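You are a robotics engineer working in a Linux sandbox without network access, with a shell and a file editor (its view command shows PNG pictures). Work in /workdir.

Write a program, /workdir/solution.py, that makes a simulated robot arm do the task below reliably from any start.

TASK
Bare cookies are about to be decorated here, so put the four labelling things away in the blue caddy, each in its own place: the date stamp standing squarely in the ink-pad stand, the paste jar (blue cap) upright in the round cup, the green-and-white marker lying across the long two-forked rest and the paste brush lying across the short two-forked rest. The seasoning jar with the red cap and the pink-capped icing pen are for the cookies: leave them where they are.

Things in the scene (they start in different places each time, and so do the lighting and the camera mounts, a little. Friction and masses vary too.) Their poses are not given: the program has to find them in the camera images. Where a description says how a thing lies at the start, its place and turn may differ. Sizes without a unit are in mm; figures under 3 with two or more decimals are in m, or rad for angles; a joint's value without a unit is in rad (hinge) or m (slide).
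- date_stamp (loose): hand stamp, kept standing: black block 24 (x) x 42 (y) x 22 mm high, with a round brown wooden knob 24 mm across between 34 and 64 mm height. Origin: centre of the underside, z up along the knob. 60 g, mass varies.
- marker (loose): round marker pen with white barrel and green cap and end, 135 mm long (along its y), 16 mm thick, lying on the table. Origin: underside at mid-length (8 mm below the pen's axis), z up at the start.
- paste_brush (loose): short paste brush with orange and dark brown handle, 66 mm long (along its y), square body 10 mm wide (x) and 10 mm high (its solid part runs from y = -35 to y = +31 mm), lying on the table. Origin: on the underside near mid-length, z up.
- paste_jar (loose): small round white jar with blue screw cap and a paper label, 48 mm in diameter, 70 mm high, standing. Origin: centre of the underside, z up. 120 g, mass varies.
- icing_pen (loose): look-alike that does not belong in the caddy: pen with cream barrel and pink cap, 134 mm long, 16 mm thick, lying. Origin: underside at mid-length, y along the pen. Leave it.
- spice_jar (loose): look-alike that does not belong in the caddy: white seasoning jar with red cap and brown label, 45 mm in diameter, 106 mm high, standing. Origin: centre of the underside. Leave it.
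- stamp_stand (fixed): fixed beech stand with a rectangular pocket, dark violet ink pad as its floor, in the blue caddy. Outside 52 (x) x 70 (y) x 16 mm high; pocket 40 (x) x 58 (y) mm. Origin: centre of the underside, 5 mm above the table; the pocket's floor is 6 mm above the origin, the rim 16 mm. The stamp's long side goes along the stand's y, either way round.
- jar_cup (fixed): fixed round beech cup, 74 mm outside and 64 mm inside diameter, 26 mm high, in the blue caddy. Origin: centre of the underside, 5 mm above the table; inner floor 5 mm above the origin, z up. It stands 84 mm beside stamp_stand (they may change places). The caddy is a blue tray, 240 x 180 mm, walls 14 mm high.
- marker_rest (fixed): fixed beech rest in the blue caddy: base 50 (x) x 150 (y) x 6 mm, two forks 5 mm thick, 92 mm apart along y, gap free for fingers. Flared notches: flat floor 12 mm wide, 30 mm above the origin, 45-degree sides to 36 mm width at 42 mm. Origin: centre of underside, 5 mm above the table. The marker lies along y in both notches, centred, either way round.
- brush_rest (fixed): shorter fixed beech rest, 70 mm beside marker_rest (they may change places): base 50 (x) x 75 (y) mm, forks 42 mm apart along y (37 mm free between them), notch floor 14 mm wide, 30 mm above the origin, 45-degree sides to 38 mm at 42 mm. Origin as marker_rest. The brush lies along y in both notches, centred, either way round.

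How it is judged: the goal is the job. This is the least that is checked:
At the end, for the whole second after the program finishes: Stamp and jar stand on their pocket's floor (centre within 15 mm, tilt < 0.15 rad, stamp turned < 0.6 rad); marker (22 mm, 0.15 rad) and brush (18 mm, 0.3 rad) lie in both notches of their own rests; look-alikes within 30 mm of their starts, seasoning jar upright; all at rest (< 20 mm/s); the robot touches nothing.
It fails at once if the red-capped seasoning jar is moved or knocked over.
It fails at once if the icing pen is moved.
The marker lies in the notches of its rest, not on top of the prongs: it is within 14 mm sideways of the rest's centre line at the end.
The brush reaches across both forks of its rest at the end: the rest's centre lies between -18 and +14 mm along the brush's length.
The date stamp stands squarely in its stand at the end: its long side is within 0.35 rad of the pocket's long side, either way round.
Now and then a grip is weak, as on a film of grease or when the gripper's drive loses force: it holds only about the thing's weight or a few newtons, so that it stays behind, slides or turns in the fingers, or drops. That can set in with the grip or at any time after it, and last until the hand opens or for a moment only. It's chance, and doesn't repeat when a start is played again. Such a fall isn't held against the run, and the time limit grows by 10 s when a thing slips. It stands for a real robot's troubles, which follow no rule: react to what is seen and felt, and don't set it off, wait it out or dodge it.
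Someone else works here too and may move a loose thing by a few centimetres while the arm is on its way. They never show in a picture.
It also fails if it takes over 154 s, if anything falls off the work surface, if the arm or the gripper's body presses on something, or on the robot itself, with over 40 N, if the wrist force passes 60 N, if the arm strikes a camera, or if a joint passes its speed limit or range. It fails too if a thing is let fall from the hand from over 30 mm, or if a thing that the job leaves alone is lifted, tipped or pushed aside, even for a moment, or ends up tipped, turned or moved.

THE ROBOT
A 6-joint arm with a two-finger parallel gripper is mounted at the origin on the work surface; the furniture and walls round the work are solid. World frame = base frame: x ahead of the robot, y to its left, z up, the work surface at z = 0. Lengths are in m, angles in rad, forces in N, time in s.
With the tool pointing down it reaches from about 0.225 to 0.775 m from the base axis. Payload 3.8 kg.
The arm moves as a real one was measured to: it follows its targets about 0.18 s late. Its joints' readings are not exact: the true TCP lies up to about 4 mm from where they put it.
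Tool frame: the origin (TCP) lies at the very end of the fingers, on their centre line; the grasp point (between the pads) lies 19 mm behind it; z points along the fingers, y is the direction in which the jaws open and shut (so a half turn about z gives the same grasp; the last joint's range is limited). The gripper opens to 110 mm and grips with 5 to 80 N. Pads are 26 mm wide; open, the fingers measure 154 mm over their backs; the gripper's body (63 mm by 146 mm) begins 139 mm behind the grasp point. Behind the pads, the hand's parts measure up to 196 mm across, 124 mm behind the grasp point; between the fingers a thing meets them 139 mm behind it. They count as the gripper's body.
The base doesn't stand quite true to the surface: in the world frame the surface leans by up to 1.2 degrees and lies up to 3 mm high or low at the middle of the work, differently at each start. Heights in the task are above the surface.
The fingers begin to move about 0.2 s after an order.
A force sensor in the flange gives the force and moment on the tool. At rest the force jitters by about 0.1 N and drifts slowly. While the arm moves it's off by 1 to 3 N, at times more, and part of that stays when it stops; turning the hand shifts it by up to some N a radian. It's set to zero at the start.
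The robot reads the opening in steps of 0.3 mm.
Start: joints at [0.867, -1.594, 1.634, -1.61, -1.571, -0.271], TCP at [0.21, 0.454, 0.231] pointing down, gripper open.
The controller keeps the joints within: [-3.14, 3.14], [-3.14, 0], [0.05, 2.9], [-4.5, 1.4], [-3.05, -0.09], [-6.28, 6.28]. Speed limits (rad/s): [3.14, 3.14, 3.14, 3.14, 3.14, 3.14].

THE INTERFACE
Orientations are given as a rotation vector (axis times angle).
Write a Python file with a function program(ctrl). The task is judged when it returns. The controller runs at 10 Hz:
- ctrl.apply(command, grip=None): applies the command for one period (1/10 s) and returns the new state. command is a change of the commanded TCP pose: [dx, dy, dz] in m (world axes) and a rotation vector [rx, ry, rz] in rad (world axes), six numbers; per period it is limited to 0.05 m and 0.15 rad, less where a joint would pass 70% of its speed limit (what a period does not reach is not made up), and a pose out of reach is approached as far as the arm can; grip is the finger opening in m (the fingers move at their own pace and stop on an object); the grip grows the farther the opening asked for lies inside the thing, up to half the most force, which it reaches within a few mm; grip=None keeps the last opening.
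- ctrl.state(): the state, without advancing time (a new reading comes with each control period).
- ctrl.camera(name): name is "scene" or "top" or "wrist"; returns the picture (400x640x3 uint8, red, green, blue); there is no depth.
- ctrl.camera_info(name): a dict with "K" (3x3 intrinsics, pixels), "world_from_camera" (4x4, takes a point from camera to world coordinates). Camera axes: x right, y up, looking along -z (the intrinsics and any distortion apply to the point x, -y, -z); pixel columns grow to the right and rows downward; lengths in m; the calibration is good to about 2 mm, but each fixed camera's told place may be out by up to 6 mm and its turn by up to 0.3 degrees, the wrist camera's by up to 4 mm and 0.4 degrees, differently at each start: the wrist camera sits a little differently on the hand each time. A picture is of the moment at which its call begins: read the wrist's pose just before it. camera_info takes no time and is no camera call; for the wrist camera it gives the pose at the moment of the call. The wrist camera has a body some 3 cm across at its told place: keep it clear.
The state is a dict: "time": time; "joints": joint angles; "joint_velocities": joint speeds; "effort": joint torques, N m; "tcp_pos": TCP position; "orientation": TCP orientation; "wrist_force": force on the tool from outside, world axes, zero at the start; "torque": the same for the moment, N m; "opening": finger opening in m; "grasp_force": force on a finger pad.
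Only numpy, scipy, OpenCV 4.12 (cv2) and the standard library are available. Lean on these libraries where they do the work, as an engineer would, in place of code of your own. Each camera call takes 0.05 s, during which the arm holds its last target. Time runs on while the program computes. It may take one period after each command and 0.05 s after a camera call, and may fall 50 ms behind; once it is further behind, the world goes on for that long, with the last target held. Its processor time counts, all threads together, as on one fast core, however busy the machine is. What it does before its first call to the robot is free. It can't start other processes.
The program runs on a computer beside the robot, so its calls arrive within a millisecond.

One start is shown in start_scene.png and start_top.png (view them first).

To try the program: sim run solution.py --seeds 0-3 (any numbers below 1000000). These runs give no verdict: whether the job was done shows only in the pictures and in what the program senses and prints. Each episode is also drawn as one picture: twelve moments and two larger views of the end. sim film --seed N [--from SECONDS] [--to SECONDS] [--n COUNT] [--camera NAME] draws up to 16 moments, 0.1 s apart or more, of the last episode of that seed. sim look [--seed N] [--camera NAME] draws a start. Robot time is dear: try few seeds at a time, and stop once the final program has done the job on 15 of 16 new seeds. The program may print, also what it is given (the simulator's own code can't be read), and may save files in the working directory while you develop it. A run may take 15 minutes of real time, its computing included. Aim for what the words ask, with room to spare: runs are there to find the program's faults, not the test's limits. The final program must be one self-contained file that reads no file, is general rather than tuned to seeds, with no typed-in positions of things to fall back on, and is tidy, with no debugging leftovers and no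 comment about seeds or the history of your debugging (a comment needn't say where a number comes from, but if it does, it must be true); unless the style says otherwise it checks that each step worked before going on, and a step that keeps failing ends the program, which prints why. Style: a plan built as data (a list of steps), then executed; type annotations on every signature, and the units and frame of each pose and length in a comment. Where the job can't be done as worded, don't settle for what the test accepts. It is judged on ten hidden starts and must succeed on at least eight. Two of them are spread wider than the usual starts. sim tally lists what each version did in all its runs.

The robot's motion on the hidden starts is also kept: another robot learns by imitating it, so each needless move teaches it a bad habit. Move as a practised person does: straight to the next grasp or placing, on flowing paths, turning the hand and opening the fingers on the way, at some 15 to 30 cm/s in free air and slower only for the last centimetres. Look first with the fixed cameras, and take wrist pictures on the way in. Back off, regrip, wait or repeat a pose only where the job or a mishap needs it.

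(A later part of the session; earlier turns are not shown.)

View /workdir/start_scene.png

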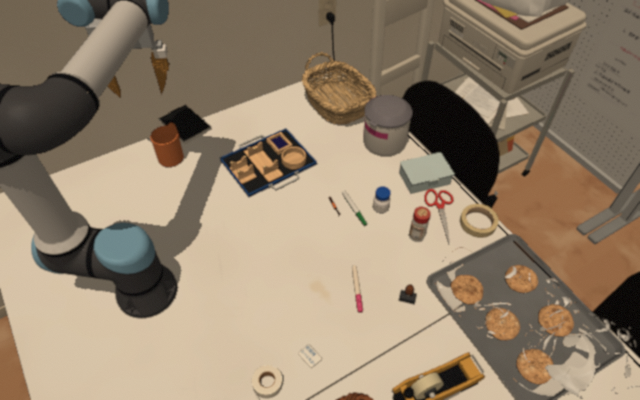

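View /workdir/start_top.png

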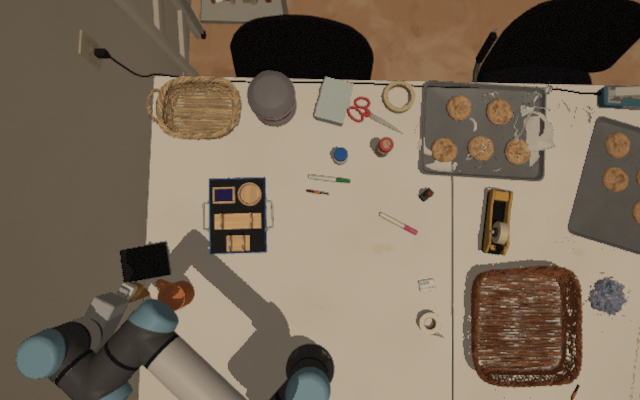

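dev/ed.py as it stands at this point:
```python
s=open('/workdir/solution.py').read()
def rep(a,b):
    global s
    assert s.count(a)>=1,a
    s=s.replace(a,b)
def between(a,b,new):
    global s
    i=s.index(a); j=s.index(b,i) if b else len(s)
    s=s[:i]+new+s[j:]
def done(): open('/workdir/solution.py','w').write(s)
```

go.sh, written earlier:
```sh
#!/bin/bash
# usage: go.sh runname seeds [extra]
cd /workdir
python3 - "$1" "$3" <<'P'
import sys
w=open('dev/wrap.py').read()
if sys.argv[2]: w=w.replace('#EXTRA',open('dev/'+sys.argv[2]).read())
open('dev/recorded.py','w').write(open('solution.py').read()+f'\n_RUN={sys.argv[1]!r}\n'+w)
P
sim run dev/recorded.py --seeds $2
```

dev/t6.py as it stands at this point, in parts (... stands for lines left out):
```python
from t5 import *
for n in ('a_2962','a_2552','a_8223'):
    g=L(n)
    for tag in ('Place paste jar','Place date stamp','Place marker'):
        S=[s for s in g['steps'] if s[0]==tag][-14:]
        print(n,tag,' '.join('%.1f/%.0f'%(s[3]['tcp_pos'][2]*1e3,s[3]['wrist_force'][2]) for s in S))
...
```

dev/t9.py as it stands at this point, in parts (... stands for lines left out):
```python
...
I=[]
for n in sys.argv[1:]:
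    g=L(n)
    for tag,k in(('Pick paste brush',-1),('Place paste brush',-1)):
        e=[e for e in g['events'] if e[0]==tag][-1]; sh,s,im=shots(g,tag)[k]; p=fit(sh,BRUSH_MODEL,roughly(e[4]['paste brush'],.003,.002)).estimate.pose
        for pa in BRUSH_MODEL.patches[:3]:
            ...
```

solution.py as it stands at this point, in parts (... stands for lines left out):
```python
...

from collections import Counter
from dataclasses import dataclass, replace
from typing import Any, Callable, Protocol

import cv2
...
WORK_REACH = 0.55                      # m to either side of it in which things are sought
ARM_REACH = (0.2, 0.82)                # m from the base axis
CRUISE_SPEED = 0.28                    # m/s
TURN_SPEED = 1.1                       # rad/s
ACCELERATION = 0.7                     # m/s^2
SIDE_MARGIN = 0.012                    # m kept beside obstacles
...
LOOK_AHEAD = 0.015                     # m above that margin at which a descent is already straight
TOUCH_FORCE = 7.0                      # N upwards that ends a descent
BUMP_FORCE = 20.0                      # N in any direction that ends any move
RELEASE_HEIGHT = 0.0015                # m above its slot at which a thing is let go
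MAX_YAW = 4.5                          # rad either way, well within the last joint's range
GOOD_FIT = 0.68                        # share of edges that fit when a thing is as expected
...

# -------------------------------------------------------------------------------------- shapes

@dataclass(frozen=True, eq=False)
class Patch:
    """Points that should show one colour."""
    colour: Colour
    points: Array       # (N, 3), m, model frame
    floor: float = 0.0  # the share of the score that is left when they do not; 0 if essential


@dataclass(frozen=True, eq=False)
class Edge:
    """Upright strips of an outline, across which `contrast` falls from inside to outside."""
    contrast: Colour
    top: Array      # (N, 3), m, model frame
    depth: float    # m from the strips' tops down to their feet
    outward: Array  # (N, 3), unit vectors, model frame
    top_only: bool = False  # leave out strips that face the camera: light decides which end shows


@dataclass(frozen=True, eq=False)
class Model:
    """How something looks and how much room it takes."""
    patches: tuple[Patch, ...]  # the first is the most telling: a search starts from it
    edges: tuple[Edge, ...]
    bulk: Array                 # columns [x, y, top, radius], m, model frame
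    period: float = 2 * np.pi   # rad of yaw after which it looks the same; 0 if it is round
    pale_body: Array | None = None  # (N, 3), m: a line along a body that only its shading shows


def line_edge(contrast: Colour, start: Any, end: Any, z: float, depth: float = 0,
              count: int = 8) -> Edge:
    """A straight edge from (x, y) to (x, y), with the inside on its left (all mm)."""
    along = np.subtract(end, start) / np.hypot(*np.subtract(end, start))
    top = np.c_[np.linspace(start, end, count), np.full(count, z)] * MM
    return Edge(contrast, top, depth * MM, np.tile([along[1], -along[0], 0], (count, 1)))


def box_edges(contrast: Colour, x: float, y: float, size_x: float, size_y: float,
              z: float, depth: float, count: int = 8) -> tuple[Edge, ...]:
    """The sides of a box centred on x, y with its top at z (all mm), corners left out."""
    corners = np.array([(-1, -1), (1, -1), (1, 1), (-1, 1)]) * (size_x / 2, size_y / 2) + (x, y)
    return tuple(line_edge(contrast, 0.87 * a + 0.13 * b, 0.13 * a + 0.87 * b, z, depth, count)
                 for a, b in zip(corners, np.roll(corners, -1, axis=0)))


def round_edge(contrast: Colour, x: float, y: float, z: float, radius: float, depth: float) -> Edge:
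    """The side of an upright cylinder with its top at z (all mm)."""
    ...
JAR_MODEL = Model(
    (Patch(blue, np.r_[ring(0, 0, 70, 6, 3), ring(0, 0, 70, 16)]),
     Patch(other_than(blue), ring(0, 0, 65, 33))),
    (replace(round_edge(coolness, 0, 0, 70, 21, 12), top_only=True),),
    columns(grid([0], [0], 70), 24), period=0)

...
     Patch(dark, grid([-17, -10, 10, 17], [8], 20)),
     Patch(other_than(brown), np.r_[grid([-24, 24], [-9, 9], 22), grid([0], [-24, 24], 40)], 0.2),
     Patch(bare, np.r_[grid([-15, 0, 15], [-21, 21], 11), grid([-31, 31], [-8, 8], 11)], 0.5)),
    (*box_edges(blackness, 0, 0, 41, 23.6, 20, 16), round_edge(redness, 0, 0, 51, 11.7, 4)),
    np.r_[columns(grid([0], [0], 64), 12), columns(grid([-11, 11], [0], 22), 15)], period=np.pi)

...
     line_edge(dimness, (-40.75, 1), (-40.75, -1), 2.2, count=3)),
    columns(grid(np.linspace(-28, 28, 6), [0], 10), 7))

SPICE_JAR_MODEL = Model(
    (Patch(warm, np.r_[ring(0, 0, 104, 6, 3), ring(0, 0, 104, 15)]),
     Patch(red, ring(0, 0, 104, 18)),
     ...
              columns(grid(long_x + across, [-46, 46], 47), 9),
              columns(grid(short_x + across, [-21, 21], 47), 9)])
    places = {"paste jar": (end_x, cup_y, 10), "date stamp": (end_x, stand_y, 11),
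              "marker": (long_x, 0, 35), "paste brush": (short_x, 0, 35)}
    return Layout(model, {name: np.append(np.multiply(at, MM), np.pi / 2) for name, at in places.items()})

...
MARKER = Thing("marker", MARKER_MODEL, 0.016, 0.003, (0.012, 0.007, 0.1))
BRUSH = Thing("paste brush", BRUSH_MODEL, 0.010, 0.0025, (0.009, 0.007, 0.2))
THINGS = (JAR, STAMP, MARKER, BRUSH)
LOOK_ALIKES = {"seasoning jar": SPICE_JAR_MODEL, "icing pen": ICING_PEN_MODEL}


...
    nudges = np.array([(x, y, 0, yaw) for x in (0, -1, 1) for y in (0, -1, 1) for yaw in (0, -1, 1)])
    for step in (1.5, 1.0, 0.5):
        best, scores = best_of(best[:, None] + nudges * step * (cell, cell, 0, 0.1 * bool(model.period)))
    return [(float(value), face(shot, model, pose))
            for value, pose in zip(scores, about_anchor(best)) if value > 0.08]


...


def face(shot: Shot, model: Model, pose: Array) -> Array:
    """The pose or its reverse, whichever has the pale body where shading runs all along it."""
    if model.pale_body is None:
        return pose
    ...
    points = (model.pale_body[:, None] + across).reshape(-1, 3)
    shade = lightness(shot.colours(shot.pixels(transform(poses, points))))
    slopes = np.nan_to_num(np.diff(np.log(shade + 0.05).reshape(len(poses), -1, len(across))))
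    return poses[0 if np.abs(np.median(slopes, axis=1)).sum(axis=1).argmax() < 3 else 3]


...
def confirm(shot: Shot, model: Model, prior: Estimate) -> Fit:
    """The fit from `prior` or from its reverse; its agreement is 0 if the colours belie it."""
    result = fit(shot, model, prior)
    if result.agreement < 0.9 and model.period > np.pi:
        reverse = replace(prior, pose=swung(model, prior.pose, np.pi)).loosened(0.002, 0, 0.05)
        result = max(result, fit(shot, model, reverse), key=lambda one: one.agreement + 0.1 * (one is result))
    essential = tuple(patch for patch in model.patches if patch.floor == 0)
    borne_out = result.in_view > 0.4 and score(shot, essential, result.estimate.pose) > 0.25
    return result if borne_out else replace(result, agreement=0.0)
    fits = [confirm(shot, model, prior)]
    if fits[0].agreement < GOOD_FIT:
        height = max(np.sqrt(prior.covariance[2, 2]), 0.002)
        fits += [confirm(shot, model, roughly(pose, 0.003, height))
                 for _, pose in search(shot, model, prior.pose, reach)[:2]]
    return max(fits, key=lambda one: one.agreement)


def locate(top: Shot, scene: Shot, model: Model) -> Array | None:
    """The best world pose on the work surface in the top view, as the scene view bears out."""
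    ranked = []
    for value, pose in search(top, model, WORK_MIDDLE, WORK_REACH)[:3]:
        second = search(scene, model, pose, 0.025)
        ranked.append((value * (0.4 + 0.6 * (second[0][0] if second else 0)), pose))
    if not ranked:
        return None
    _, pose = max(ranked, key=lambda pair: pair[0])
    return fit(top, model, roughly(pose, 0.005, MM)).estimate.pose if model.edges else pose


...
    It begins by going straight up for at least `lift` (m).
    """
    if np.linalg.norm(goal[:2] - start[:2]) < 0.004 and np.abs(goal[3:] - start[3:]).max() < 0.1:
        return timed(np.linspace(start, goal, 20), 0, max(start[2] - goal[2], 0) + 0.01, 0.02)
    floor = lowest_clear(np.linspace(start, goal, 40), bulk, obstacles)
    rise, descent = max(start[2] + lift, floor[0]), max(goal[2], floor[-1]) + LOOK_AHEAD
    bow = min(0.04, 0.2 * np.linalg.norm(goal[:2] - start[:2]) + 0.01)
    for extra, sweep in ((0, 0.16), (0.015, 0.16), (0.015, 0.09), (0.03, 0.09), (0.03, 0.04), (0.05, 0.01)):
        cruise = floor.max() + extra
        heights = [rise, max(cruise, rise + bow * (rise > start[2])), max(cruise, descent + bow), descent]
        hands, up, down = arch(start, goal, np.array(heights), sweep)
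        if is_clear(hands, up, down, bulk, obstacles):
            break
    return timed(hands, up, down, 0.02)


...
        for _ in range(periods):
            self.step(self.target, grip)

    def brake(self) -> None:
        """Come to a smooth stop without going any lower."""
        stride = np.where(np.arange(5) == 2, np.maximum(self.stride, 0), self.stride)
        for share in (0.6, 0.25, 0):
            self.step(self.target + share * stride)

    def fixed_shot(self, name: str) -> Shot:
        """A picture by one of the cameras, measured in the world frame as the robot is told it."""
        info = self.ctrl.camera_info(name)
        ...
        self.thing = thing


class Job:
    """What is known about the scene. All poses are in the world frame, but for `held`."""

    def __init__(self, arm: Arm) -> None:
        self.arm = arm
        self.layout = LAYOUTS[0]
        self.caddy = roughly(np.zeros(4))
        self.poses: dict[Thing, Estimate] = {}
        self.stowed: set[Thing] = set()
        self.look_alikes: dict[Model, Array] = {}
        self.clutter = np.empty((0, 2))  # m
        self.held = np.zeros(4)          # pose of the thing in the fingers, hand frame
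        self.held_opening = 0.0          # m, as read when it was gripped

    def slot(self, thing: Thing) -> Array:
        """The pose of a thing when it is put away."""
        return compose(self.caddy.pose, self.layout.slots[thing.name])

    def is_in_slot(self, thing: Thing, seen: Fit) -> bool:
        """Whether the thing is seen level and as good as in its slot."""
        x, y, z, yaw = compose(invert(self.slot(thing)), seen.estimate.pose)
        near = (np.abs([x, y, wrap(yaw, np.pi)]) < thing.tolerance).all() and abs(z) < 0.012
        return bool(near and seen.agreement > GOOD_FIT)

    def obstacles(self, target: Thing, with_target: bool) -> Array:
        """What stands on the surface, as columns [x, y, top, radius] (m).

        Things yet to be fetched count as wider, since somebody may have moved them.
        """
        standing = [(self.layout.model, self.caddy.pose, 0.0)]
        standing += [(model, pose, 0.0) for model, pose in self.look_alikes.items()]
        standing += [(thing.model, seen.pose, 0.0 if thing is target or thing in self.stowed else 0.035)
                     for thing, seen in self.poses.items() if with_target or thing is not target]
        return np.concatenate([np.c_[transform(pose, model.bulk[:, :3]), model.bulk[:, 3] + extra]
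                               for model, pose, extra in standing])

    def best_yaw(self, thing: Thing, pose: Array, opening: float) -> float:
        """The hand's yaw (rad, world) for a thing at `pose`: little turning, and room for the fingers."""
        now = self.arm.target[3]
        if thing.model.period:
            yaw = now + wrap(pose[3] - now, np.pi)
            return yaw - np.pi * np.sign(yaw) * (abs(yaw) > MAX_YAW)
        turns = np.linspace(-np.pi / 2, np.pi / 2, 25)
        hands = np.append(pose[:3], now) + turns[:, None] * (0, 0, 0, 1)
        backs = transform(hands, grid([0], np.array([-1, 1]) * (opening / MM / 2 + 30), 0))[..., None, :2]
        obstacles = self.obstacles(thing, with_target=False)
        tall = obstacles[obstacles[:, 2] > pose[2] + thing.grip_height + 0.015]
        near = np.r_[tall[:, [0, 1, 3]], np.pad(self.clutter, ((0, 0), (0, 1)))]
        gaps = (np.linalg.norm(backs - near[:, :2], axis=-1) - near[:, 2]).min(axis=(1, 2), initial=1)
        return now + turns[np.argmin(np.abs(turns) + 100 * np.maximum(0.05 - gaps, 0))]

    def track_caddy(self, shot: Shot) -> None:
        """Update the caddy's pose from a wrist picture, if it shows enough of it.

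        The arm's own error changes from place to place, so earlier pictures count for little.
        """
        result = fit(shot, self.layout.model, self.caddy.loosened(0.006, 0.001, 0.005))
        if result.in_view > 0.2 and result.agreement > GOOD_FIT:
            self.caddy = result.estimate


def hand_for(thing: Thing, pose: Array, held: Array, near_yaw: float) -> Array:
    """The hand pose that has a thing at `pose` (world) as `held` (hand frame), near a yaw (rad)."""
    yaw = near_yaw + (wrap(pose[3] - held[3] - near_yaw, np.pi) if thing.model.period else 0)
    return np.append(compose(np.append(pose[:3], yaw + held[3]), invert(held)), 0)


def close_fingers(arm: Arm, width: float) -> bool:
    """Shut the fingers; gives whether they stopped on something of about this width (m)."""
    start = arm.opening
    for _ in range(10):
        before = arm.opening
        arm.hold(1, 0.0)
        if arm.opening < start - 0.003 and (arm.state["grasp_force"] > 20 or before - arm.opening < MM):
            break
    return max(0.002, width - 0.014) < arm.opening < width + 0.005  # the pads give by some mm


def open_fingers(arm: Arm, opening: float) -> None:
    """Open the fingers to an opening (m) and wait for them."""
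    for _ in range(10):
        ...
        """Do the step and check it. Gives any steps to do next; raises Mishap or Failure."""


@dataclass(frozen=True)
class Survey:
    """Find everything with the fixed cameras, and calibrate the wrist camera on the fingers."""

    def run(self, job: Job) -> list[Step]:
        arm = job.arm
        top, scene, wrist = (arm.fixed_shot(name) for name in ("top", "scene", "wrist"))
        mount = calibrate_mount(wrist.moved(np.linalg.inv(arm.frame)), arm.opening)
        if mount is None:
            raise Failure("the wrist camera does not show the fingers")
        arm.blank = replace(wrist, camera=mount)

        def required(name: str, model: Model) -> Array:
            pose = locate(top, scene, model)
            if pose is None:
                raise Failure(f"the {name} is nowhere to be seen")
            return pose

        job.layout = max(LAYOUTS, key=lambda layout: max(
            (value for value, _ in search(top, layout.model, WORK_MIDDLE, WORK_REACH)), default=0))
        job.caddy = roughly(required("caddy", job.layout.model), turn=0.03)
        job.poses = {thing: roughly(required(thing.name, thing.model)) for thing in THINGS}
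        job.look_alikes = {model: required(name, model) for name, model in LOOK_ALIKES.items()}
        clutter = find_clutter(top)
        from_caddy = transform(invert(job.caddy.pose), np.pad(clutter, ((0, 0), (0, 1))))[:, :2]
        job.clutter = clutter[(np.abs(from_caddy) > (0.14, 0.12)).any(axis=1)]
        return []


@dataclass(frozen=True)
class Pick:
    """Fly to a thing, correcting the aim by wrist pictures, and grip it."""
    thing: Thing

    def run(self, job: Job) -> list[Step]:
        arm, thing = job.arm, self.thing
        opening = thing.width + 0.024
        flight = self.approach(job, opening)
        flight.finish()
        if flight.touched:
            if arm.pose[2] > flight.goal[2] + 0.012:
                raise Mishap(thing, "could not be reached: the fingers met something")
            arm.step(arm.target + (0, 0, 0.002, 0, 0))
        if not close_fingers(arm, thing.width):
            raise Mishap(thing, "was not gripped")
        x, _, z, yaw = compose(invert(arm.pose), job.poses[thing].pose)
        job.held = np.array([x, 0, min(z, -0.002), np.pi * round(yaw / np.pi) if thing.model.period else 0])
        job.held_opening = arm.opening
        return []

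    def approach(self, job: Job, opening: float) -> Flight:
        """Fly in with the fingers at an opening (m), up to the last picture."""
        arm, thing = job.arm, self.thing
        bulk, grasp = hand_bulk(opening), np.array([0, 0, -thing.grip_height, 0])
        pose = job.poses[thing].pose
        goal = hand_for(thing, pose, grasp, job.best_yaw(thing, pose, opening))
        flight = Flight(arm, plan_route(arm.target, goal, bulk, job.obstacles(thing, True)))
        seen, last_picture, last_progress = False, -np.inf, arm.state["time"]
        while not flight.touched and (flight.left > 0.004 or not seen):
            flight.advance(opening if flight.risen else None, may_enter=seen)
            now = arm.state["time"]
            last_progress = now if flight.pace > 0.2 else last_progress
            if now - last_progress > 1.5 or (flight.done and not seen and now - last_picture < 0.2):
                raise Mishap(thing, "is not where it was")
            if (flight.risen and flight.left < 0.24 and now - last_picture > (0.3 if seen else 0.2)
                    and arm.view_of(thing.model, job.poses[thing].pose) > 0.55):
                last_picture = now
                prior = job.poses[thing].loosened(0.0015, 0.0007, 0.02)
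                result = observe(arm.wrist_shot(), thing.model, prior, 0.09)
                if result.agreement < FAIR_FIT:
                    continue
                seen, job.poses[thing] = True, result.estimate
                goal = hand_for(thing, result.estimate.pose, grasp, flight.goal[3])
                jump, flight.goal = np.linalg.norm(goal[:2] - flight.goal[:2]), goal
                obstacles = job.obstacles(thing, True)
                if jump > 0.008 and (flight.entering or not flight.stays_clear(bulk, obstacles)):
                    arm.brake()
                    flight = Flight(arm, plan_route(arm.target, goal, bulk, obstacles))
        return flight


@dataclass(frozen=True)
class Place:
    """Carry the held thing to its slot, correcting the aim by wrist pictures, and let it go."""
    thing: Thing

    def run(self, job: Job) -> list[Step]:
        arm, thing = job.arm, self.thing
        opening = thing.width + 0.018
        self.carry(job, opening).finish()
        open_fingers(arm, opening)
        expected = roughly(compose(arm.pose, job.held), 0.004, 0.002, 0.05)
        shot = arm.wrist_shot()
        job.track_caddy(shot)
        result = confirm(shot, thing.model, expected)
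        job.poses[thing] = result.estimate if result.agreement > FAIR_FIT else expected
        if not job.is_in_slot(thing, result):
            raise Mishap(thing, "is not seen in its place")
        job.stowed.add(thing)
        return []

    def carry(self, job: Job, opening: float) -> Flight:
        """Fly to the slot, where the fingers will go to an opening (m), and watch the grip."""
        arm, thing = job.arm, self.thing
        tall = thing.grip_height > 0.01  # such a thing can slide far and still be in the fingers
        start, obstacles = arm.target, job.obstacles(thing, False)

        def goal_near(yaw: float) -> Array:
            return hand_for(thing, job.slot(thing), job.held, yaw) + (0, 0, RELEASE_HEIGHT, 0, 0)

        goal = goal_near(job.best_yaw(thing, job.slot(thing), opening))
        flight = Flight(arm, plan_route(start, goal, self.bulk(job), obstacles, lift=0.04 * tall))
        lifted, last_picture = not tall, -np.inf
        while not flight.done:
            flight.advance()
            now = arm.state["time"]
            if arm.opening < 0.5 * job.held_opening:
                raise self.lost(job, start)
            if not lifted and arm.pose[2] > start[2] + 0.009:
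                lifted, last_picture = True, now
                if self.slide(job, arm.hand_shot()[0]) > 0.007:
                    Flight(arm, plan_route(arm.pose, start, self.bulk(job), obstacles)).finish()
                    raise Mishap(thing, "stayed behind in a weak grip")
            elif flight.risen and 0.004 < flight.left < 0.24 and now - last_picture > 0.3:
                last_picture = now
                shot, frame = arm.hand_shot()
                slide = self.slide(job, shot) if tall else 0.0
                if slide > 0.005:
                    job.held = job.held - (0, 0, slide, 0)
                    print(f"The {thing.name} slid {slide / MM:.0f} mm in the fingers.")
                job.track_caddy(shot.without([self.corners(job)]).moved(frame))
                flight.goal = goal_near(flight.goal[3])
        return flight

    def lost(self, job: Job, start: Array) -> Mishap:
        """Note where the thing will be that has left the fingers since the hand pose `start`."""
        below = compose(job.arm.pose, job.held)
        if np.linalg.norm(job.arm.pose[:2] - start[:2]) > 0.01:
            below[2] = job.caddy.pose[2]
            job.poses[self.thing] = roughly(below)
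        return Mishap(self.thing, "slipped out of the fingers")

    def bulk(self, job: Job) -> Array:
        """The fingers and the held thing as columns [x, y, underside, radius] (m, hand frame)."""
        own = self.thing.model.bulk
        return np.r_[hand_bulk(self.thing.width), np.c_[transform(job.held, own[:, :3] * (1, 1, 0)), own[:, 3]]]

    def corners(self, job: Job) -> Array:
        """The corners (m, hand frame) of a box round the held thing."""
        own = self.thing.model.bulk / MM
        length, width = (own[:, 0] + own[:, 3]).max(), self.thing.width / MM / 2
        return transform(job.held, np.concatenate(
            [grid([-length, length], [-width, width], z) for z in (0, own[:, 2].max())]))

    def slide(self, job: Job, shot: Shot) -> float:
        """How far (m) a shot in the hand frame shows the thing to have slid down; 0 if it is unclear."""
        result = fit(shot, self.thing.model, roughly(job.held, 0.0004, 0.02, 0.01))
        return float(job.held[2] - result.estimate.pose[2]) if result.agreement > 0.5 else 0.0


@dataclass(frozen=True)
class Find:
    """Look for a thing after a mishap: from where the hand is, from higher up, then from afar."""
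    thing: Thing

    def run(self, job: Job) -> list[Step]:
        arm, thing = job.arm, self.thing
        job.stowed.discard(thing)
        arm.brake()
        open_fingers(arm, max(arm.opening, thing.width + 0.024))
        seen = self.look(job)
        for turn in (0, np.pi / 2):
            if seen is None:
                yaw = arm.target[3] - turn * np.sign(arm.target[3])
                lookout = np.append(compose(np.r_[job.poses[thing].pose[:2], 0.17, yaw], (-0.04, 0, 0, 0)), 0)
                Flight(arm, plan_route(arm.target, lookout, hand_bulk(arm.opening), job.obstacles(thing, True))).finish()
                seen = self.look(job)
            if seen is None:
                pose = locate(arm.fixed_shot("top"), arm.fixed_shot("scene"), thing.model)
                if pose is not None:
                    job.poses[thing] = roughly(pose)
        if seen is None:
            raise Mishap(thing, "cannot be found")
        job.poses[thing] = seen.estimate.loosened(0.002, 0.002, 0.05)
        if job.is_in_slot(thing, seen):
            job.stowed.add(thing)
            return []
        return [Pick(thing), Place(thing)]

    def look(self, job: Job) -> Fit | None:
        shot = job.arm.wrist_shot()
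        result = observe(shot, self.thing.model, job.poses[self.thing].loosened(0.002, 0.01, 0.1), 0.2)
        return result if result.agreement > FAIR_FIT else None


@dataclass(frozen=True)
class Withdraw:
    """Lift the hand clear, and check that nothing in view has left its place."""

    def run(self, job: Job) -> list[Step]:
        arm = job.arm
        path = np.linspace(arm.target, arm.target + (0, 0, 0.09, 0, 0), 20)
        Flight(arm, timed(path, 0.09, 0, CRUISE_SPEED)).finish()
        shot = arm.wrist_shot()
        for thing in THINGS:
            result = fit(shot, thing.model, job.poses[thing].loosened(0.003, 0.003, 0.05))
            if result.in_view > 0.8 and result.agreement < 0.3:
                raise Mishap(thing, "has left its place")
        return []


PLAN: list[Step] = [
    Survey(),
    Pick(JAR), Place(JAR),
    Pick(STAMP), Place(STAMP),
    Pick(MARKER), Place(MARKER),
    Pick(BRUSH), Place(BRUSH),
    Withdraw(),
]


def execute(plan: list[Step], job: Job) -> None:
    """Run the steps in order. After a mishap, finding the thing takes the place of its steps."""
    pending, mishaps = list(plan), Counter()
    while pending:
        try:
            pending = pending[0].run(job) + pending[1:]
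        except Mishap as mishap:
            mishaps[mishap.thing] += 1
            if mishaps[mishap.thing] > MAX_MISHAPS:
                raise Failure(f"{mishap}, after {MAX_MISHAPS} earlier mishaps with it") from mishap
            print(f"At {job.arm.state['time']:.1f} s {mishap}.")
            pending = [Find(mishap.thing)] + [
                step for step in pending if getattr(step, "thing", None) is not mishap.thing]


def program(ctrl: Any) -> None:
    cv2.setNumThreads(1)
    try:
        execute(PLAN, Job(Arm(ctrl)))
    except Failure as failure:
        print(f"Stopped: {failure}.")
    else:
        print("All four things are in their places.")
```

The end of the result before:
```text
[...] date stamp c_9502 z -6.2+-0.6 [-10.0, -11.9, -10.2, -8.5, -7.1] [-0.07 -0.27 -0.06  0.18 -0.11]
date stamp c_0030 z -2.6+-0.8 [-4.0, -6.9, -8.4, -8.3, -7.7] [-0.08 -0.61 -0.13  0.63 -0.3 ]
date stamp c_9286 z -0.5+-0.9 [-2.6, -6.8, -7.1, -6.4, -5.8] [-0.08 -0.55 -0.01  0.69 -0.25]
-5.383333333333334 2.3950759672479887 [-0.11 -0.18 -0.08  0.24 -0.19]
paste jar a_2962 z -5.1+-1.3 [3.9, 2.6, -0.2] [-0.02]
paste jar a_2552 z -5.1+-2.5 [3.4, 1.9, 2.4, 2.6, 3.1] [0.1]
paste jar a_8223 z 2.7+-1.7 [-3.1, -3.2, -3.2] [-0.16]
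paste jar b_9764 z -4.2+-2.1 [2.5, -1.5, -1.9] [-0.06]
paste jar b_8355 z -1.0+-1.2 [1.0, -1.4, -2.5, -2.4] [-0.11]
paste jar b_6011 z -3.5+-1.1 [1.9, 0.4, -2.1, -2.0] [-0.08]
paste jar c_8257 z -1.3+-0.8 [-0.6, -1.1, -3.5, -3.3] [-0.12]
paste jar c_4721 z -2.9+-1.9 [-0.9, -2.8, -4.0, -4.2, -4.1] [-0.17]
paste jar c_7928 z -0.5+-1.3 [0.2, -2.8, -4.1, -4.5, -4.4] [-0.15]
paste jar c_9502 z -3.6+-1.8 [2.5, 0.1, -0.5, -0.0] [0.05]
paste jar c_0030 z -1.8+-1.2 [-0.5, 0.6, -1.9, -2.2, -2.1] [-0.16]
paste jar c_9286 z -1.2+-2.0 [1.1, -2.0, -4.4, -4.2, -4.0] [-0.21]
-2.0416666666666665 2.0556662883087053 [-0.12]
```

```bash
cd /workdir/dev; python3 - <<'E'
from ed import *
rep("0, 0, 41, 23.6, 20, 16), round_edge(redness, 0, 0, 51, 11.7, 4)","0, 0, 40.6, 23.2, 20, 15), round_edge(redness, 0, 0, 51, 11.42, 4)")
rep("70, 21, 12","70, 20.85, 12")
rep('"marker": (long_x, 0, 35), "paste brush": (short_x, 0, 35)}','"marker": (long_x, 0, 38.5), "paste brush": (short_x, 0, 36)}')
rep("RELEASE_HEIGHT = 0.0015 ","RELEASE_HEIGHT = 0.001  ")
rep('''SPICE_JAR_MODEL = Model(''','''FALLEN_JAR_MODEL = Model(
    (Patch(blue, np.r_[grid([26, 29, 32], [-12, 12], 41), grid([26, 29, 32], [-4, 4], 44)]),
     Patch(other_than(blue), grid([-15, 8], [-12, 0, 12], 46)),
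     Patch(other_than(blue), grid([29], [-32, 32], 24))),
    (line_edge(coolness, (35, -10), (35, 10), 44, 40), line_edge(coolness, (23, 10), (23, -10), 44),
     line_edge(coolness, (26, -21), (32, -21), 24, count=4),
     line_edge(coolness, (32, 21), (26, 21), 24, count=4)),
    columns(grid([-14, 14], [0], 48), 26), pale_body=grid(np.linspace(-28, 10, 15), [0], 24))

FALLEN_STAMP_MODEL = Model(
    (Patch(brown, grid([10, 17, 24], [-4, 4], 20)),
     Patch(dark, grid([-27, -21, -15], [-16, -6, 6, 16], 22)),
     Patch(other_than(brown), grid([-27, -17], [-8, 8], 22)),
     Patch(bare, grid([8, 17, 26], [-21, 21], 6), 0.5)),
    (*box_edges(blackness, -21, 0, 21, 41, 22, 18),
     line_edge(redness, (12, -11.2), (22, -11.2), 12), line_edge(redness, (22, 11.2), (12, 11.2), 12),
     line_edge(redness, (31.5, -3), (31.5, 3), 13, 2)),
    np.r_[columns(grid([-21], [-10, 10], 24), 15), columns(grid([0, 18], [0], 24), 13)])

SPICE_JAR_MODEL = Model(''')
between('@dataclass(frozen=True, eq=False)\nclass Thing:','LOOK_ALIKES =','''@dataclass(frozen=True, eq=False)
class Stance:
    """A way in which a thing may rest, and how it is then gripped."""
    model: Model
    tcp: Array                 # m, model frame
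    pitch: float = 0.0         # rad, of the hand
    base: Array | None = None  # m, model frame: the middle of the underside, if it has fallen over

    @property
    def period(self) -> float:
        """The turn (rad) after which the grasp is the same; 0 if any yaw will do."""
        return 2 * np.pi if self.pitch else min(self.model.period, np.pi)

    def grasp(self, pose: Array, near_yaw: float) -> Array:
        """The hand pose that grips the thing at a world pose, turned least from a yaw (rad)."""
        yaw = near_yaw + (wrap(pose[3] - near_yaw, self.period) if self.period else 0)
        return np.r_[transform(np.append(pose[:3], yaw), self.tcp[None])[0], yaw, self.pitch]


@dataclass(frozen=True, eq=False)
class Thing:
    """A thing to put away."""
    name: str
    width: float                           # m between the jaws
    tolerance: tuple[float, float, float]  # m along, m across and rad that it may be off its slot
    upright: Stance                        # as it is at the start and in its slot
    fallen: Stance | None = None           # only tall things have one


JAR = Thing("paste jar", 0.048, (0.010, 0.010, np.pi), Stance(JAR_MODEL, np.array([0, 0, 0.030])),
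            Stance(FALLEN_JAR_MODEL, np.array([0, 0, 0.013]), 0.45, np.array([-0.035, 0, 0.024])))
STAMP = Thing("date stamp", 0.024, (0.008, 0.008, 0.22), Stance(STAMP_MODEL, np.array([0, 0, 0.015])),
              Stance(FALLEN_STAMP_MODEL, np.array([0.008, 0, 0.008]), 0.45, np.array([-0.032, 0, 0.012])))
MARKER = Thing("marker", 0.016, (0.012, 0.007, 0.1), Stance(MARKER_MODEL, np.array([0, 0, 0.003])))
BRUSH = Thing("paste brush", 0.010, (0.009, 0.007, 0.2), Stance(BRUSH_MODEL, np.array([0, 0, 0.0025])))
THINGS = (JAR, STAMP, MARKER, BRUSH)
''')
rep('''    """The pose or its reverse, whichever has the pale body where shading runs all along it."""''','''    """The pose, or its reverse if the shading of the pale body clearly runs along that."""''')
rep("    return poses[0 if np.abs(np.median(slopes, axis=1)).sum(axis=1).argmax() < 3 else 3]","""    ahead, behind = np.abs(np.median(slopes, axis=1)).sum(axis=1).reshape(2, 3).max(axis=1)
    body = shot.colours(shot.pixels(transform(pose, model.pale_body)))
    return poses[3] if behind > 2.5 * ahead + 0.1 and np.isfinite(body).mean() > 0.6 else pose""")
rep('''    return [(float(value), face(shot, model, pose))
            for value, pose in zip(scores, about_anchor(best)) if value > 0.08]''','''    return [(float(value), pose) for value, pose in zip(scores, about_anchor(best)) if value > 0.08]''')
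between("    if result.agreement < 0.9 and model.period","    essential =",'''    if model.pale_body is not None:
        faced = face(shot, model, result.estimate.pose)
        if faced is not result.estimate.pose:
            result = fit(shot, model, replace(prior, pose=faced))
    elif model.period > np.pi and result.agreement < 0.9:
        reverse = fit(shot, model, replace(prior, pose=swung(model, result.estimate.pose, np.pi)))
        result = reverse if reverse.agreement > result.agreement + 0.1 else result
''')
rep('''        fits += [confirm(shot, model, roughly(pose, 0.003, height))
                 for _, pose in search(shot, model, prior.pose, reach)[:2]]''','''        for _, pose in search(shot, model, prior.pose, reach)[:2]:
            if model.pale_body is not None and np.cos(pose[3] - prior.pose[3]) < 0:
                pose = swung(model, pose, np.pi)
            fits.append(confirm(shot, model, roughly(pose, 0.003, height)))''')
rep('''    _, pose = max(ranked, key=lambda pair: pair[0])
    return fit(''','''    pose = face(top, model, max(ranked, key=lambda pair: pair[0])[1])
    return fit(''')
rep('''    rise, descent = max(start[2] + lift, floor[0]), max(goal[2], floor[-1]) + LOOK_AHEAD
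''','''    landing = goal[2] < floor[-1]
    rise, descent = max(start[2] + lift, floor[0]), floor[-1] + LOOK_AHEAD if landing else goal[2]
''')
rep("max(cruise, descent + bow), descent]","max(cruise, descent + bow * landing), descent]")
rep("    return timed(hands, up, down, 0.02)","    return timed(hands, up, down, CREEP_SPEED if landing else CRUISE_SPEED)")
rep("+ 0.01, 0.02)","+ LOOK_AHEAD, CREEP_SPEED)")
rep("TURN_SPEED =","CREEP_SPEED = 0.02                     # m/s at the end of a descent\nTURN_SPEED =")
between("    def brake(","    def fixed_shot",'''    def brake(self, grip: float | None = None) -> None:
        """Come to a smooth stop without going any lower, and command an opening (m)."""
        stride = np.where(np.arange(5) == 2, np.maximum(self.stride, 0), self.stride)
        for share in (0.6, 0.25, 0) if self.stride.any() else ():
            self.step(self.target + share * stride, grip)

''')
between("class Job:","def close_fingers",'''class Job:
    """What is known about the scene. All poses are in the world frame, but for `held`."""

    def __init__(self, arm: Arm) -> None:
        self.arm = arm
        self.layout = LAYOUTS[0]
        self.caddy = roughly(np.zeros(4))
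        self.poses: dict[Thing, Estimate] = {}
        self.stances = {thing: thing.upright for thing in THINGS}
        self.origins: dict[Thing, Array] = {}  # the pose from which each was first picked up
        self.stowed: set[Thing] = set()
        self.look_alikes: dict[Model, Array] = {}
        self.clutter = np.empty((0, 2))        # m
        self.held = np.zeros(4)                # pose of the thing in the fingers, hand frame
        self.held_opening = 0.0                # m, as read when it was gripped

    def slot(self, thing: Thing) -> Array:
        """The pose of a thing when it is put away."""
        return compose(self.caddy.pose, self.layout.slots[thing.name])

    def is_in_slot(self, thing: Thing, seen: Fit) -> bool:
        """Whether the thing is seen level and as good as in its slot."""
        x, y, z, yaw = compose(invert(self.slot(thing)), seen.estimate.pose)
        near = (np.abs([x, y, wrap(yaw, np.pi)]) < thing.tolerance).all() and abs(z) < 0.012
        return bool(near and seen.agreement > GOOD_FIT)

    def is_by_caddy(self, points: Array) -> Array:
        """Whether points (N, 2; m) lie in the caddy or close beside it."""
        local = transform(invert(self.caddy.pose), np.pad(points, ((0, 0), (0, 1))))
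        return (np.abs(local[:, :2]) < (0.15, 0.13)).all(axis=1)

    def obstacles(self, target: Thing, with_target: bool) -> Array:
        """What stands on the surface, as columns [x, y, top, radius] (m).

        Things yet to be fetched count as wider, since somebody may have moved them.
        """
        standing = [(self.layout.model, self.caddy.pose, 0.0)]
        standing += [(model, pose, 0.0) for model, pose in self.look_alikes.items()]
        standing += [(self.stances[thing].model, seen.pose, 0.035 * (thing not in {target, *self.stowed}))
                     for thing, seen in self.poses.items() if with_target or thing is not target]
        return np.concatenate([np.c_[transform(pose, model.bulk[:, :3]), model.bulk[:, 3] + extra]
                               for model, pose, extra in standing])

    def roomy_yaw(self, thing: Thing, tcp: Array, outline: Array) -> float:
        """The yaw (rad), near the present one, that leaves room round a hand with its TCP at `tcp` (m).

        `outline` is the points (N, 3; m, hand frame) of the hand and arm that need the room.
        """
        now = self.arm.target[3]
        yaws = np.clip(now + np.linspace(-np.pi, np.pi, 49), -MAX_YAW, MAX_YAW)
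        points = transform(np.c_[np.tile(tcp, (len(yaws), 1)), yaws], outline)[..., :2]
        obstacles = self.obstacles(thing, with_target=False)
        tall = obstacles[obstacles[:, 2] > tcp[2] + 0.015]
        near = np.r_[tall[:, [0, 1, 3]], np.pad(self.clutter, ((0, 0), (0, 1)))]
        gaps = (np.linalg.norm(points[..., None, :] - near[:, :2], axis=-1) - near[:, 2]).min(axis=(1, 2))
        radii = np.linalg.norm(points, axis=-1)
        overreach = np.maximum(radii - ARM_REACH[1] + 0.05, ARM_REACH[0] + 0.1 - radii).max(axis=1)
        cramp = np.maximum(0.05 - gaps, 0) + np.maximum(overreach, 0)
        return float(yaws[np.argmin(np.abs(yaws - now) + 100 * cramp)])

    def best_yaw(self, thing: Thing, pose: Array, opening: float) -> float:
        """The hand's yaw (rad) for a thing at `pose` with the fingers at an opening (m)."""
        stance = self.stances[thing]
        grasp = stance.grasp(pose, self.arm.target[3])
        if stance.period:
            return grasp[3] - stance.period * np.sign(grasp[3]) * (abs(grasp[3]) > MAX_YAW)
        return self.roomy_yaw(thing, grasp[:3], grid([0], np.array([-1, 1]) * (opening / MM / 2 + 30), 0))

    def track_caddy(self, shot: Shot) -> None:
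        """Update the caddy's pose from a wrist picture, if it shows enough of it.

        The arm's own error changes from place to place, so earlier pictures count for little.
        """
        result = fit(shot, self.layout.model, self.caddy.loosened(0.006, 0.001, 0.005))
        if result.in_view > 0.2 and result.agreement > GOOD_FIT:
            self.caddy = result.estimate


''')
rep("required(thing.name, thing.model)","required(thing.name, thing.upright.model)")
between("        from_caddy =","        return []","        job.clutter = clutter[~job.is_by_caddy(clutter)]\n")
between("@dataclass(frozen=True)\nclass Pick:","PLAN: list",'''@dataclass(frozen=True)
class Pick:
    """Fly to a thing, correcting the aim by wrist pictures, and grip it."""
    thing: Thing

    def run(self, job: Job) -> list[Step]:
        arm, thing = job.arm, self.thing
        flight = self.approach(job)
        flight.finish()
        if flight.touched:
            if arm.pose[2] > flight.goal[2] + 0.012:
                raise Mishap(thing, "could not be reached: the fingers met something")
            arm.step(arm.target + (0, 0, 0.002, 0, 0))
        if not close_fingers(arm, thing.width):
            raise Mishap(thing, "was not gripped")
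        x, _, z, yaw = compose(invert(arm.pose), job.poses[thing].pose)
        job.held = np.array([x, 0, min(z, -0.002), np.pi * round(yaw / np.pi)])
        job.held_opening = arm.opening
        job.origins.setdefault(thing, job.poses[thing].pose)
        return []

    def approach(self, job: Job) -> Flight:
        """Fly in, taking pictures whenever the thing is in view, up to the last millimetres."""
        arm, thing, stance = job.arm, self.thing, job.stances[self.thing]
        pose = job.poses[thing].pose
        opening = thing.width + 0.024
        goal = stance.grasp(pose, job.best_yaw(thing, pose, opening))
        if lowest_clear(goal, hand_bulk(opening), job.obstacles(thing, False)) > goal[2] + 0.03:
            opening -= 0.008
        bulk = hand_bulk(opening)
        flight = Flight(arm, plan_route(arm.target, goal, bulk, job.obstacles(thing, True)))
        seen, last_picture, last_progress = False, -np.inf, arm.state["time"]
        while not flight.touched and (flight.left > 0.004 or not seen):
            left = flight.left
            flight.advance(opening if flight.risen else None, may_enter=seen)
            now = arm.state["time"]
            last_progress = now if flight.left < left else last_progress
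            if now - last_progress > 1.2:
                raise Mishap(thing, "is not where it was")
            if (not flight.risen or flight.left > 0.24 or now - last_picture < (0.3 if seen else 0.2)
                    or arm.view_of(stance.model, job.poses[thing].pose) < 0.55):
                continue
            last_picture = now
            result = observe(arm.wrist_shot(), stance.model, job.poses[thing].loosened(0.0015, 0.0007, 0.02), 0.09)
            if result.agreement < FAIR_FIT:
                continue
            seen, job.poses[thing] = True, result.estimate
            goal = stance.grasp(result.estimate.pose, flight.goal[3])
            jump, flight.goal = np.linalg.norm(goal[:2] - flight.goal[:2]), goal
            obstacles = job.obstacles(thing, True)
            if jump > 0.008 and (flight.entering or not flight.stays_clear(bulk, obstacles)):
                arm.brake()
                flight = Flight(arm, plan_route(arm.target, goal, bulk, obstacles))
        return flight


@dataclass(frozen=True)
class Place:
    """Carry the held thing to its slot, correcting the aim by wrist pictures, and let it go."""
    thing: Thing

    def run(self, job: Job) -> list[Step]:
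        arm, thing = job.arm, self.thing
        opening = thing.width + 0.018
        self.carry(job, opening).finish()
        open_fingers(arm, opening)
        expected = roughly(compose(arm.pose, job.held), 0.004, 0.002, 0.05)
        shot = arm.wrist_shot()
        job.track_caddy(shot)
        result = confirm(shot, thing.upright.model, expected)
        job.poses[thing] = result.estimate if result.agreement > FAIR_FIT else expected
        if not job.is_in_slot(thing, result):
            raise Mishap(thing, "is not seen in its place")
        job.stowed.add(thing)
        return []

    def carry(self, job: Job, opening: float) -> Flight:
        """Fly to the slot, where the fingers will go to an opening (m), and watch the grip."""
        arm, thing = job.arm, self.thing
        start, obstacles = arm.target, job.obstacles(thing, False)
        tall = thing.fallen is not None  # such a thing can slide far and still be in the fingers
        gripped_at = self.seen_height(job, arm.hand_shot()[0]) if tall else np.nan
        goal = self.goal(job, job.best_yaw(thing, job.slot(thing), opening))
        flight = Flight(arm, plan_route(start, goal, self.bulk(job), obstacles, lift=0.04 * tall))
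        lifted, last_picture = not tall, -np.inf
        while not flight.done:
            flight.advance()
            check_grip(job, thing)
            now, rise = arm.state["time"], arm.pose[2] - start[2]
            if not lifted and rise > 0.009:
                lifted, last_picture = True, now
                if gripped_at - self.seen_height(job, arm.hand_shot()[0]) > 0.6 * rise:
                    Flight(arm, plan_route(arm.pose, start, self.bulk(job), obstacles)).finish()
                    raise Mishap(thing, "stayed behind in a weak grip")
            elif flight.risen and 0.004 < flight.left < 0.24 and now - last_picture > 0.3:
                last_picture = now
                shot, frame = arm.hand_shot()
                slide = gripped_at - self.seen_height(job, shot) if tall else 0
                if slide > 0.006:
                    print(f"At {now:.1f} s the {thing.name} had slid {slide / MM:.0f} mm in the fingers.")
                    job.held, gripped_at = job.held - (0, 0, slide, 0), gripped_at - slide
                job.track_caddy(shot.without([self.corners(job)]).moved(frame))
                flight.goal = self.goal(job, flight.goal[3])
        return flight

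    def goal(self, job: Job, near_yaw: float) -> Array:
        """The hand pose at which to let go, turned least from a yaw (rad)."""
        slot = job.slot(self.thing) + (0, 0, RELEASE_HEIGHT, 0)
        yaw = self.thing.upright.grasp(slot, near_yaw)[3]
        return np.append(compose(np.append(slot[:3], yaw), -job.held * (1, 1, 1, 0)), 0)

    def bulk(self, job: Job) -> Array:
        """The fingers and the held thing as columns [x, y, underside, radius] (m, hand frame)."""
        own = self.thing.upright.model.bulk
        return np.r_[hand_bulk(self.thing.width), np.c_[transform(job.held, own[:, :3] * (1, 1, 0)), own[:, 3]]]

    def corners(self, job: Job) -> Array:
        """The corners (m, hand frame) of a box round the held thing."""
        own = self.thing.upright.model.bulk / MM
        length, width = (own[:, 0] + own[:, 3]).max(), self.thing.width / MM / 2
        return transform(job.held, np.concatenate(
            [grid([-length, length], [-width, width], z) for z in (0, own[:, 2].max())]))

    def seen_height(self, job: Job, shot: Shot) -> float:
        """The held thing's height (m, hand frame) in a shot in that frame; NaN if it is unclear."""
        result = fit(shot, self.thing.upright.model, roughly(job.held, 0.0004, 0.02, 0.01))
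        return result.estimate.pose[2] if result.agreement > 0.55 else np.nan


@dataclass(frozen=True)
class StandUp:
    """Swing the fallen thing that is held upright, and stand it on the open surface."""
    thing: Thing

    def run(self, job: Job) -> list[Step]:
        arm, thing, fallen = job.arm, self.thing, self.thing.fallen
        spot = job.poses[thing].pose[:3]
        if job.is_by_caddy(spot[None, :2])[0]:
            spot = job.origins[thing][:3]
        swing = -1.4  # rad; from the tilt that is left it settles by itself
        tcp = Rotation.from_euler("Y", swing).apply(fallen.tcp - fallen.base) + (0, 0, fallen.base[2] * np.cos(swing))
        yaw = job.roomy_yaw(thing, spot + (0, 0, 0.07), grid([-60, -150, -300], [-70, 70], 0))
        goal = np.r_[transform(np.append(spot, yaw), tcp[None])[0], yaw, fallen.pitch + swing]
        bulk = np.r_[hand_bulk(thing.width), columns(grid([0], [0], -55), 55)]
        flight = Flight(arm, plan_route(arm.target, goal, bulk, job.obstacles(thing, False)))
        while not flight.done:
            flight.advance()
            check_grip(job, thing)
        flight.finish()
        open_fingers(arm, thing.width + 0.024)
        job.stances[thing], job.poses[thing] = thing.upright, roughly(np.append(spot, yaw))
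        return [Find(thing)]


@dataclass(frozen=True)
class Find:
    """Look for a thing anew, first from where the hand is, and give the steps that it now needs."""
    thing: Thing

    def run(self, job: Job) -> list[Step]:
        arm, thing = job.arm, self.thing
        job.stowed.discard(thing)
        opening = max(arm.opening, thing.width + 0.018)
        arm.brake(opening)
        open_fingers(arm, opening)
        stance, seen = self.look(job)
        if seen.agreement < GOOD_FIT or seen.in_view < 0.8 or abs(arm.target[4]) > 0.1:
            for lookout in self.lookouts(job):
                route = plan_route(arm.target, lookout, hand_bulk(opening), job.obstacles(thing, True))
                Flight(arm, route).finish()
                stance, seen = self.look(job)
                if seen.agreement > FAIR_FIT:
                    break
            else:
                raise Mishap(thing, "cannot be found")
        job.stances[thing], job.poses[thing] = stance, seen.estimate.loosened(0.002, 0.002, 0.05)
        if stance is thing.fallen:
            return [Pick(thing), StandUp(thing)]
        if not job.is_in_slot(thing, seen):
            return [Pick(thing), Place(thing)]
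        job.stowed.add(thing)
        return []

    def look(self, job: Job) -> tuple[Stance, Fit]:
        """The stance and fit that a wrist picture bears out best near where the thing should be."""
        shot, pose = job.arm.wrist_shot(), job.poses[self.thing].pose
        heights = [pose[2]]
        if job.is_by_caddy(pose[None, :2])[0]:
            heights = job.caddy.pose[2] + np.array([0.003, 0.018, 0.036])
        options = [(stance, observe(shot, stance.model, roughly(np.r_[pose[:2], z, pose[3]], 0.004), 0.2))
                   for stance in (self.thing.upright, self.thing.fallen) if stance for z in heights]
        return max(options, key=lambda option: option[1].agreement + 0.1 * (option[0] is self.thing.upright))

    def lookouts(self, job: Job) -> Iterator[Array]:
        """Hand poses to look from: over the expected place, then where the fixed cameras suggest."""
        arm, thing = job.arm, self.thing

        def over(pose: Array, yaw: float) -> Array:
            return np.append(compose(np.r_[pose[:2], 0.15, yaw], (-0.04, 0, 0, 0)), 0)

        yield over(job.poses[thing].pose, arm.target[3])
        yield over(job.poses[thing].pose, arm.target[3] - np.copysign(2, arm.target[3]))
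        top, scene = arm.fixed_shot("top"), arm.fixed_shot("scene")
        for stance in filter(None, (thing.upright, thing.fallen)):
            pose = locate(top, scene, stance.model, 0.4)
            if pose is not None:
                job.poses[thing] = roughly(pose)
                yield over(pose, arm.target[3])


@dataclass(frozen=True)
class Withdraw:
    """Lift the hand clear, and check that nothing in view has left its place."""

    def run(self, job: Job) -> list[Step]:
        arm = job.arm
        path = np.linspace(arm.target, arm.target + (0, 0, 0.09, 0, 0), 20)
        Flight(arm, timed(path, 0.09, 0, CRUISE_SPEED)).finish()
        shot = arm.wrist_shot()
        for thing in THINGS:
            result = fit(shot, thing.upright.model, job.poses[thing].loosened(0.003, 0.003, 0.05))
            if result.in_view > 0.8 and result.agreement < FAIR_FIT:
                raise Mishap(thing, "has left its place")
        return []


''')
rep("def open_fingers(",'''def check_grip(job: Job, thing: Thing) -> None:
    """Raise a Mishap if the fingers have shut, and note where the thing will have come down."""
    if job.arm.opening < 0.5 * job.held_opening:
        place, before = job.arm.pose[:2], job.poses[thing].pose
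        if np.linalg.norm(place - before[:2]) > 0.02:
            job.poses[thing] = roughly(np.r_[place, job.origins[thing][2], job.arm.pose[3] + job.held[3]])
        raise Mishap(thing, "slipped out of the fingers")


def open_fingers(''')
rep("def locate(top: Shot, scene: Shot, model: Model) ->","def locate(top: Shot, scene: Shot, model: Model, least_score: float) ->")
rep("    if not ranked:\n        return None\n    pose = face(top, model, max(ranked, key=lambda pair: pair[0])[1])\n","    value, pose = max(ranked, key=lambda pair: pair[0], default=(0, None))\n    if value < least_score:\n        return None\n    pose = face(top, model, pose)\n")
rep("pose = locate(top, scene, model)\n","pose = locate(top, scene, model, 0.08)\n")
rep("Callable, Protocol","Callable, Iterator, Protocol")
done()
E
sed -i 's/th\.model/th.upright.model/g; s/t\.model/t.upright.model/g' t5.py t8.py t13.py t14.py t15.py
ALL="a_2962 a_2552 a_8223 b_9764 b_8355 b_6011 c_8257 c_4721 c_7928 c_9502 c_0030 c_9286"; python3 t15.py $ALL 2>/dev/null | cut -c1-90
cat > extra_drop.py <<'E'
# emulate a drop: open the fingers briefly once, part of the way through the carry
_DROP={'Place paste jar':16,'Place date stamp':15,'Place marker':17,'Place paste brush':13}
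_cnt={}
def _hook(rec,cmd,grip):
    if rec.tag in _DROP:
        k=_cnt[rec.tag]=_cnt.get(rec.tag,0)+1
        if k==_DROP[rec.tag]: grip=rec.c.state()['opening']+.014
        if k==_DROP[rec.tag]+2: grip=0.0
    return cmd,grip
E
./go.sh d 14-15 extra_drop.py
```

```text
seed 14: stopped at 67.10 s: the program stopped with an error, or used up its computing time (67.1 s, 0.3 s of it while the program computed)
  peaks (forces smoothed over 0.04 s; joint_speed as a share of its limit): {'wrist_N': 15.16, 'joint_speed': 0.63}
  printed:
    Traceback (most recent call last):
      File "/workdir/dev/recorded.py", line 1392, in program
        _pk.dump(_LOG,open(f'/workdir/data/{name}.pkl','wb')); print('log',name)
        ~~~~~~~~^^^^^^^^^^^^^^^^^^^^^^^^^^^^^^^^^^^^^^^^^^^^^
    OSError: [Errno 27] File too large
    At 6.8 s the paste jar had slid 22 mm in the fingers.
    At 6.9 s the paste jar slipped out of the fingers.
    At 29.1 s the date stamp slipped out of the fingers.
    At 34.0 s the date stamp slipped out of the fingers.
    At 49.1 s the date stamp stayed behind in a weak grip.
    At 58.0 s the marker slipped out of the fingers.
    At 59.9 s the marker slipped out of the fingers.
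    At 61.6 s the marker slipped out of the fingers.
    At 63.5 s the marker slipped out of the fingers.
    At 65.3 s the marker slipped out of the fingers.
    Stopped: the marker slipped out of the fingers, after 5 earlier mishaps with it.
seed 15: stopped at 73.21 s: the program stopped with an error, or used up its computing time (73.21 s, 2.06 s of it while the program computed)
  peaks (forces smoothed over 0.04 s; joint_speed as a share of its limit): {'wrist_N': 50.0, 'joint_speed': 0.69}
  printed:
    Traceback (most recent call last):
      File "/workdir/dev/recorded.py", line 1392, in program
        _pk.dump(_LOG,open(f'/workdir/data/{name}.pkl','wb')); print('log',name)
        ~~~~~~~~^^^^^^^^^^^^^^^^^^^^^^^^^^^^^^^^^^^^^^^^^^^^^
    OSError: [Errno 27] File too large
    At 7.0 s the paste jar had slid 11 mm in the fingers.
    At 7.3 s the paste jar slipped out of the fingers.
    At 11.7 s the paste jar was not gripped.
    At 44.9 s the date stamp had slid 22 mm in the fingers.
    At 45.1 s the date stamp slipped out of the fingers.
    At 52.4 s the date stamp is not seen in its place.
    At 55.7 s the date stamp could not be reached: the fingers met something.
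    At 60.1 s the date stamp was not gripped.
    At 66.5 s the date stamp is not seen in its place.
    Stopped: the date stamp is not seen in its place, after 5 earlier mishaps with it.
seed 14 drawn, picture: /workdir/pics/film_40_14.png
seed 15 drawn, picture: /workdir/pics/film_40_15.png
2 run
```

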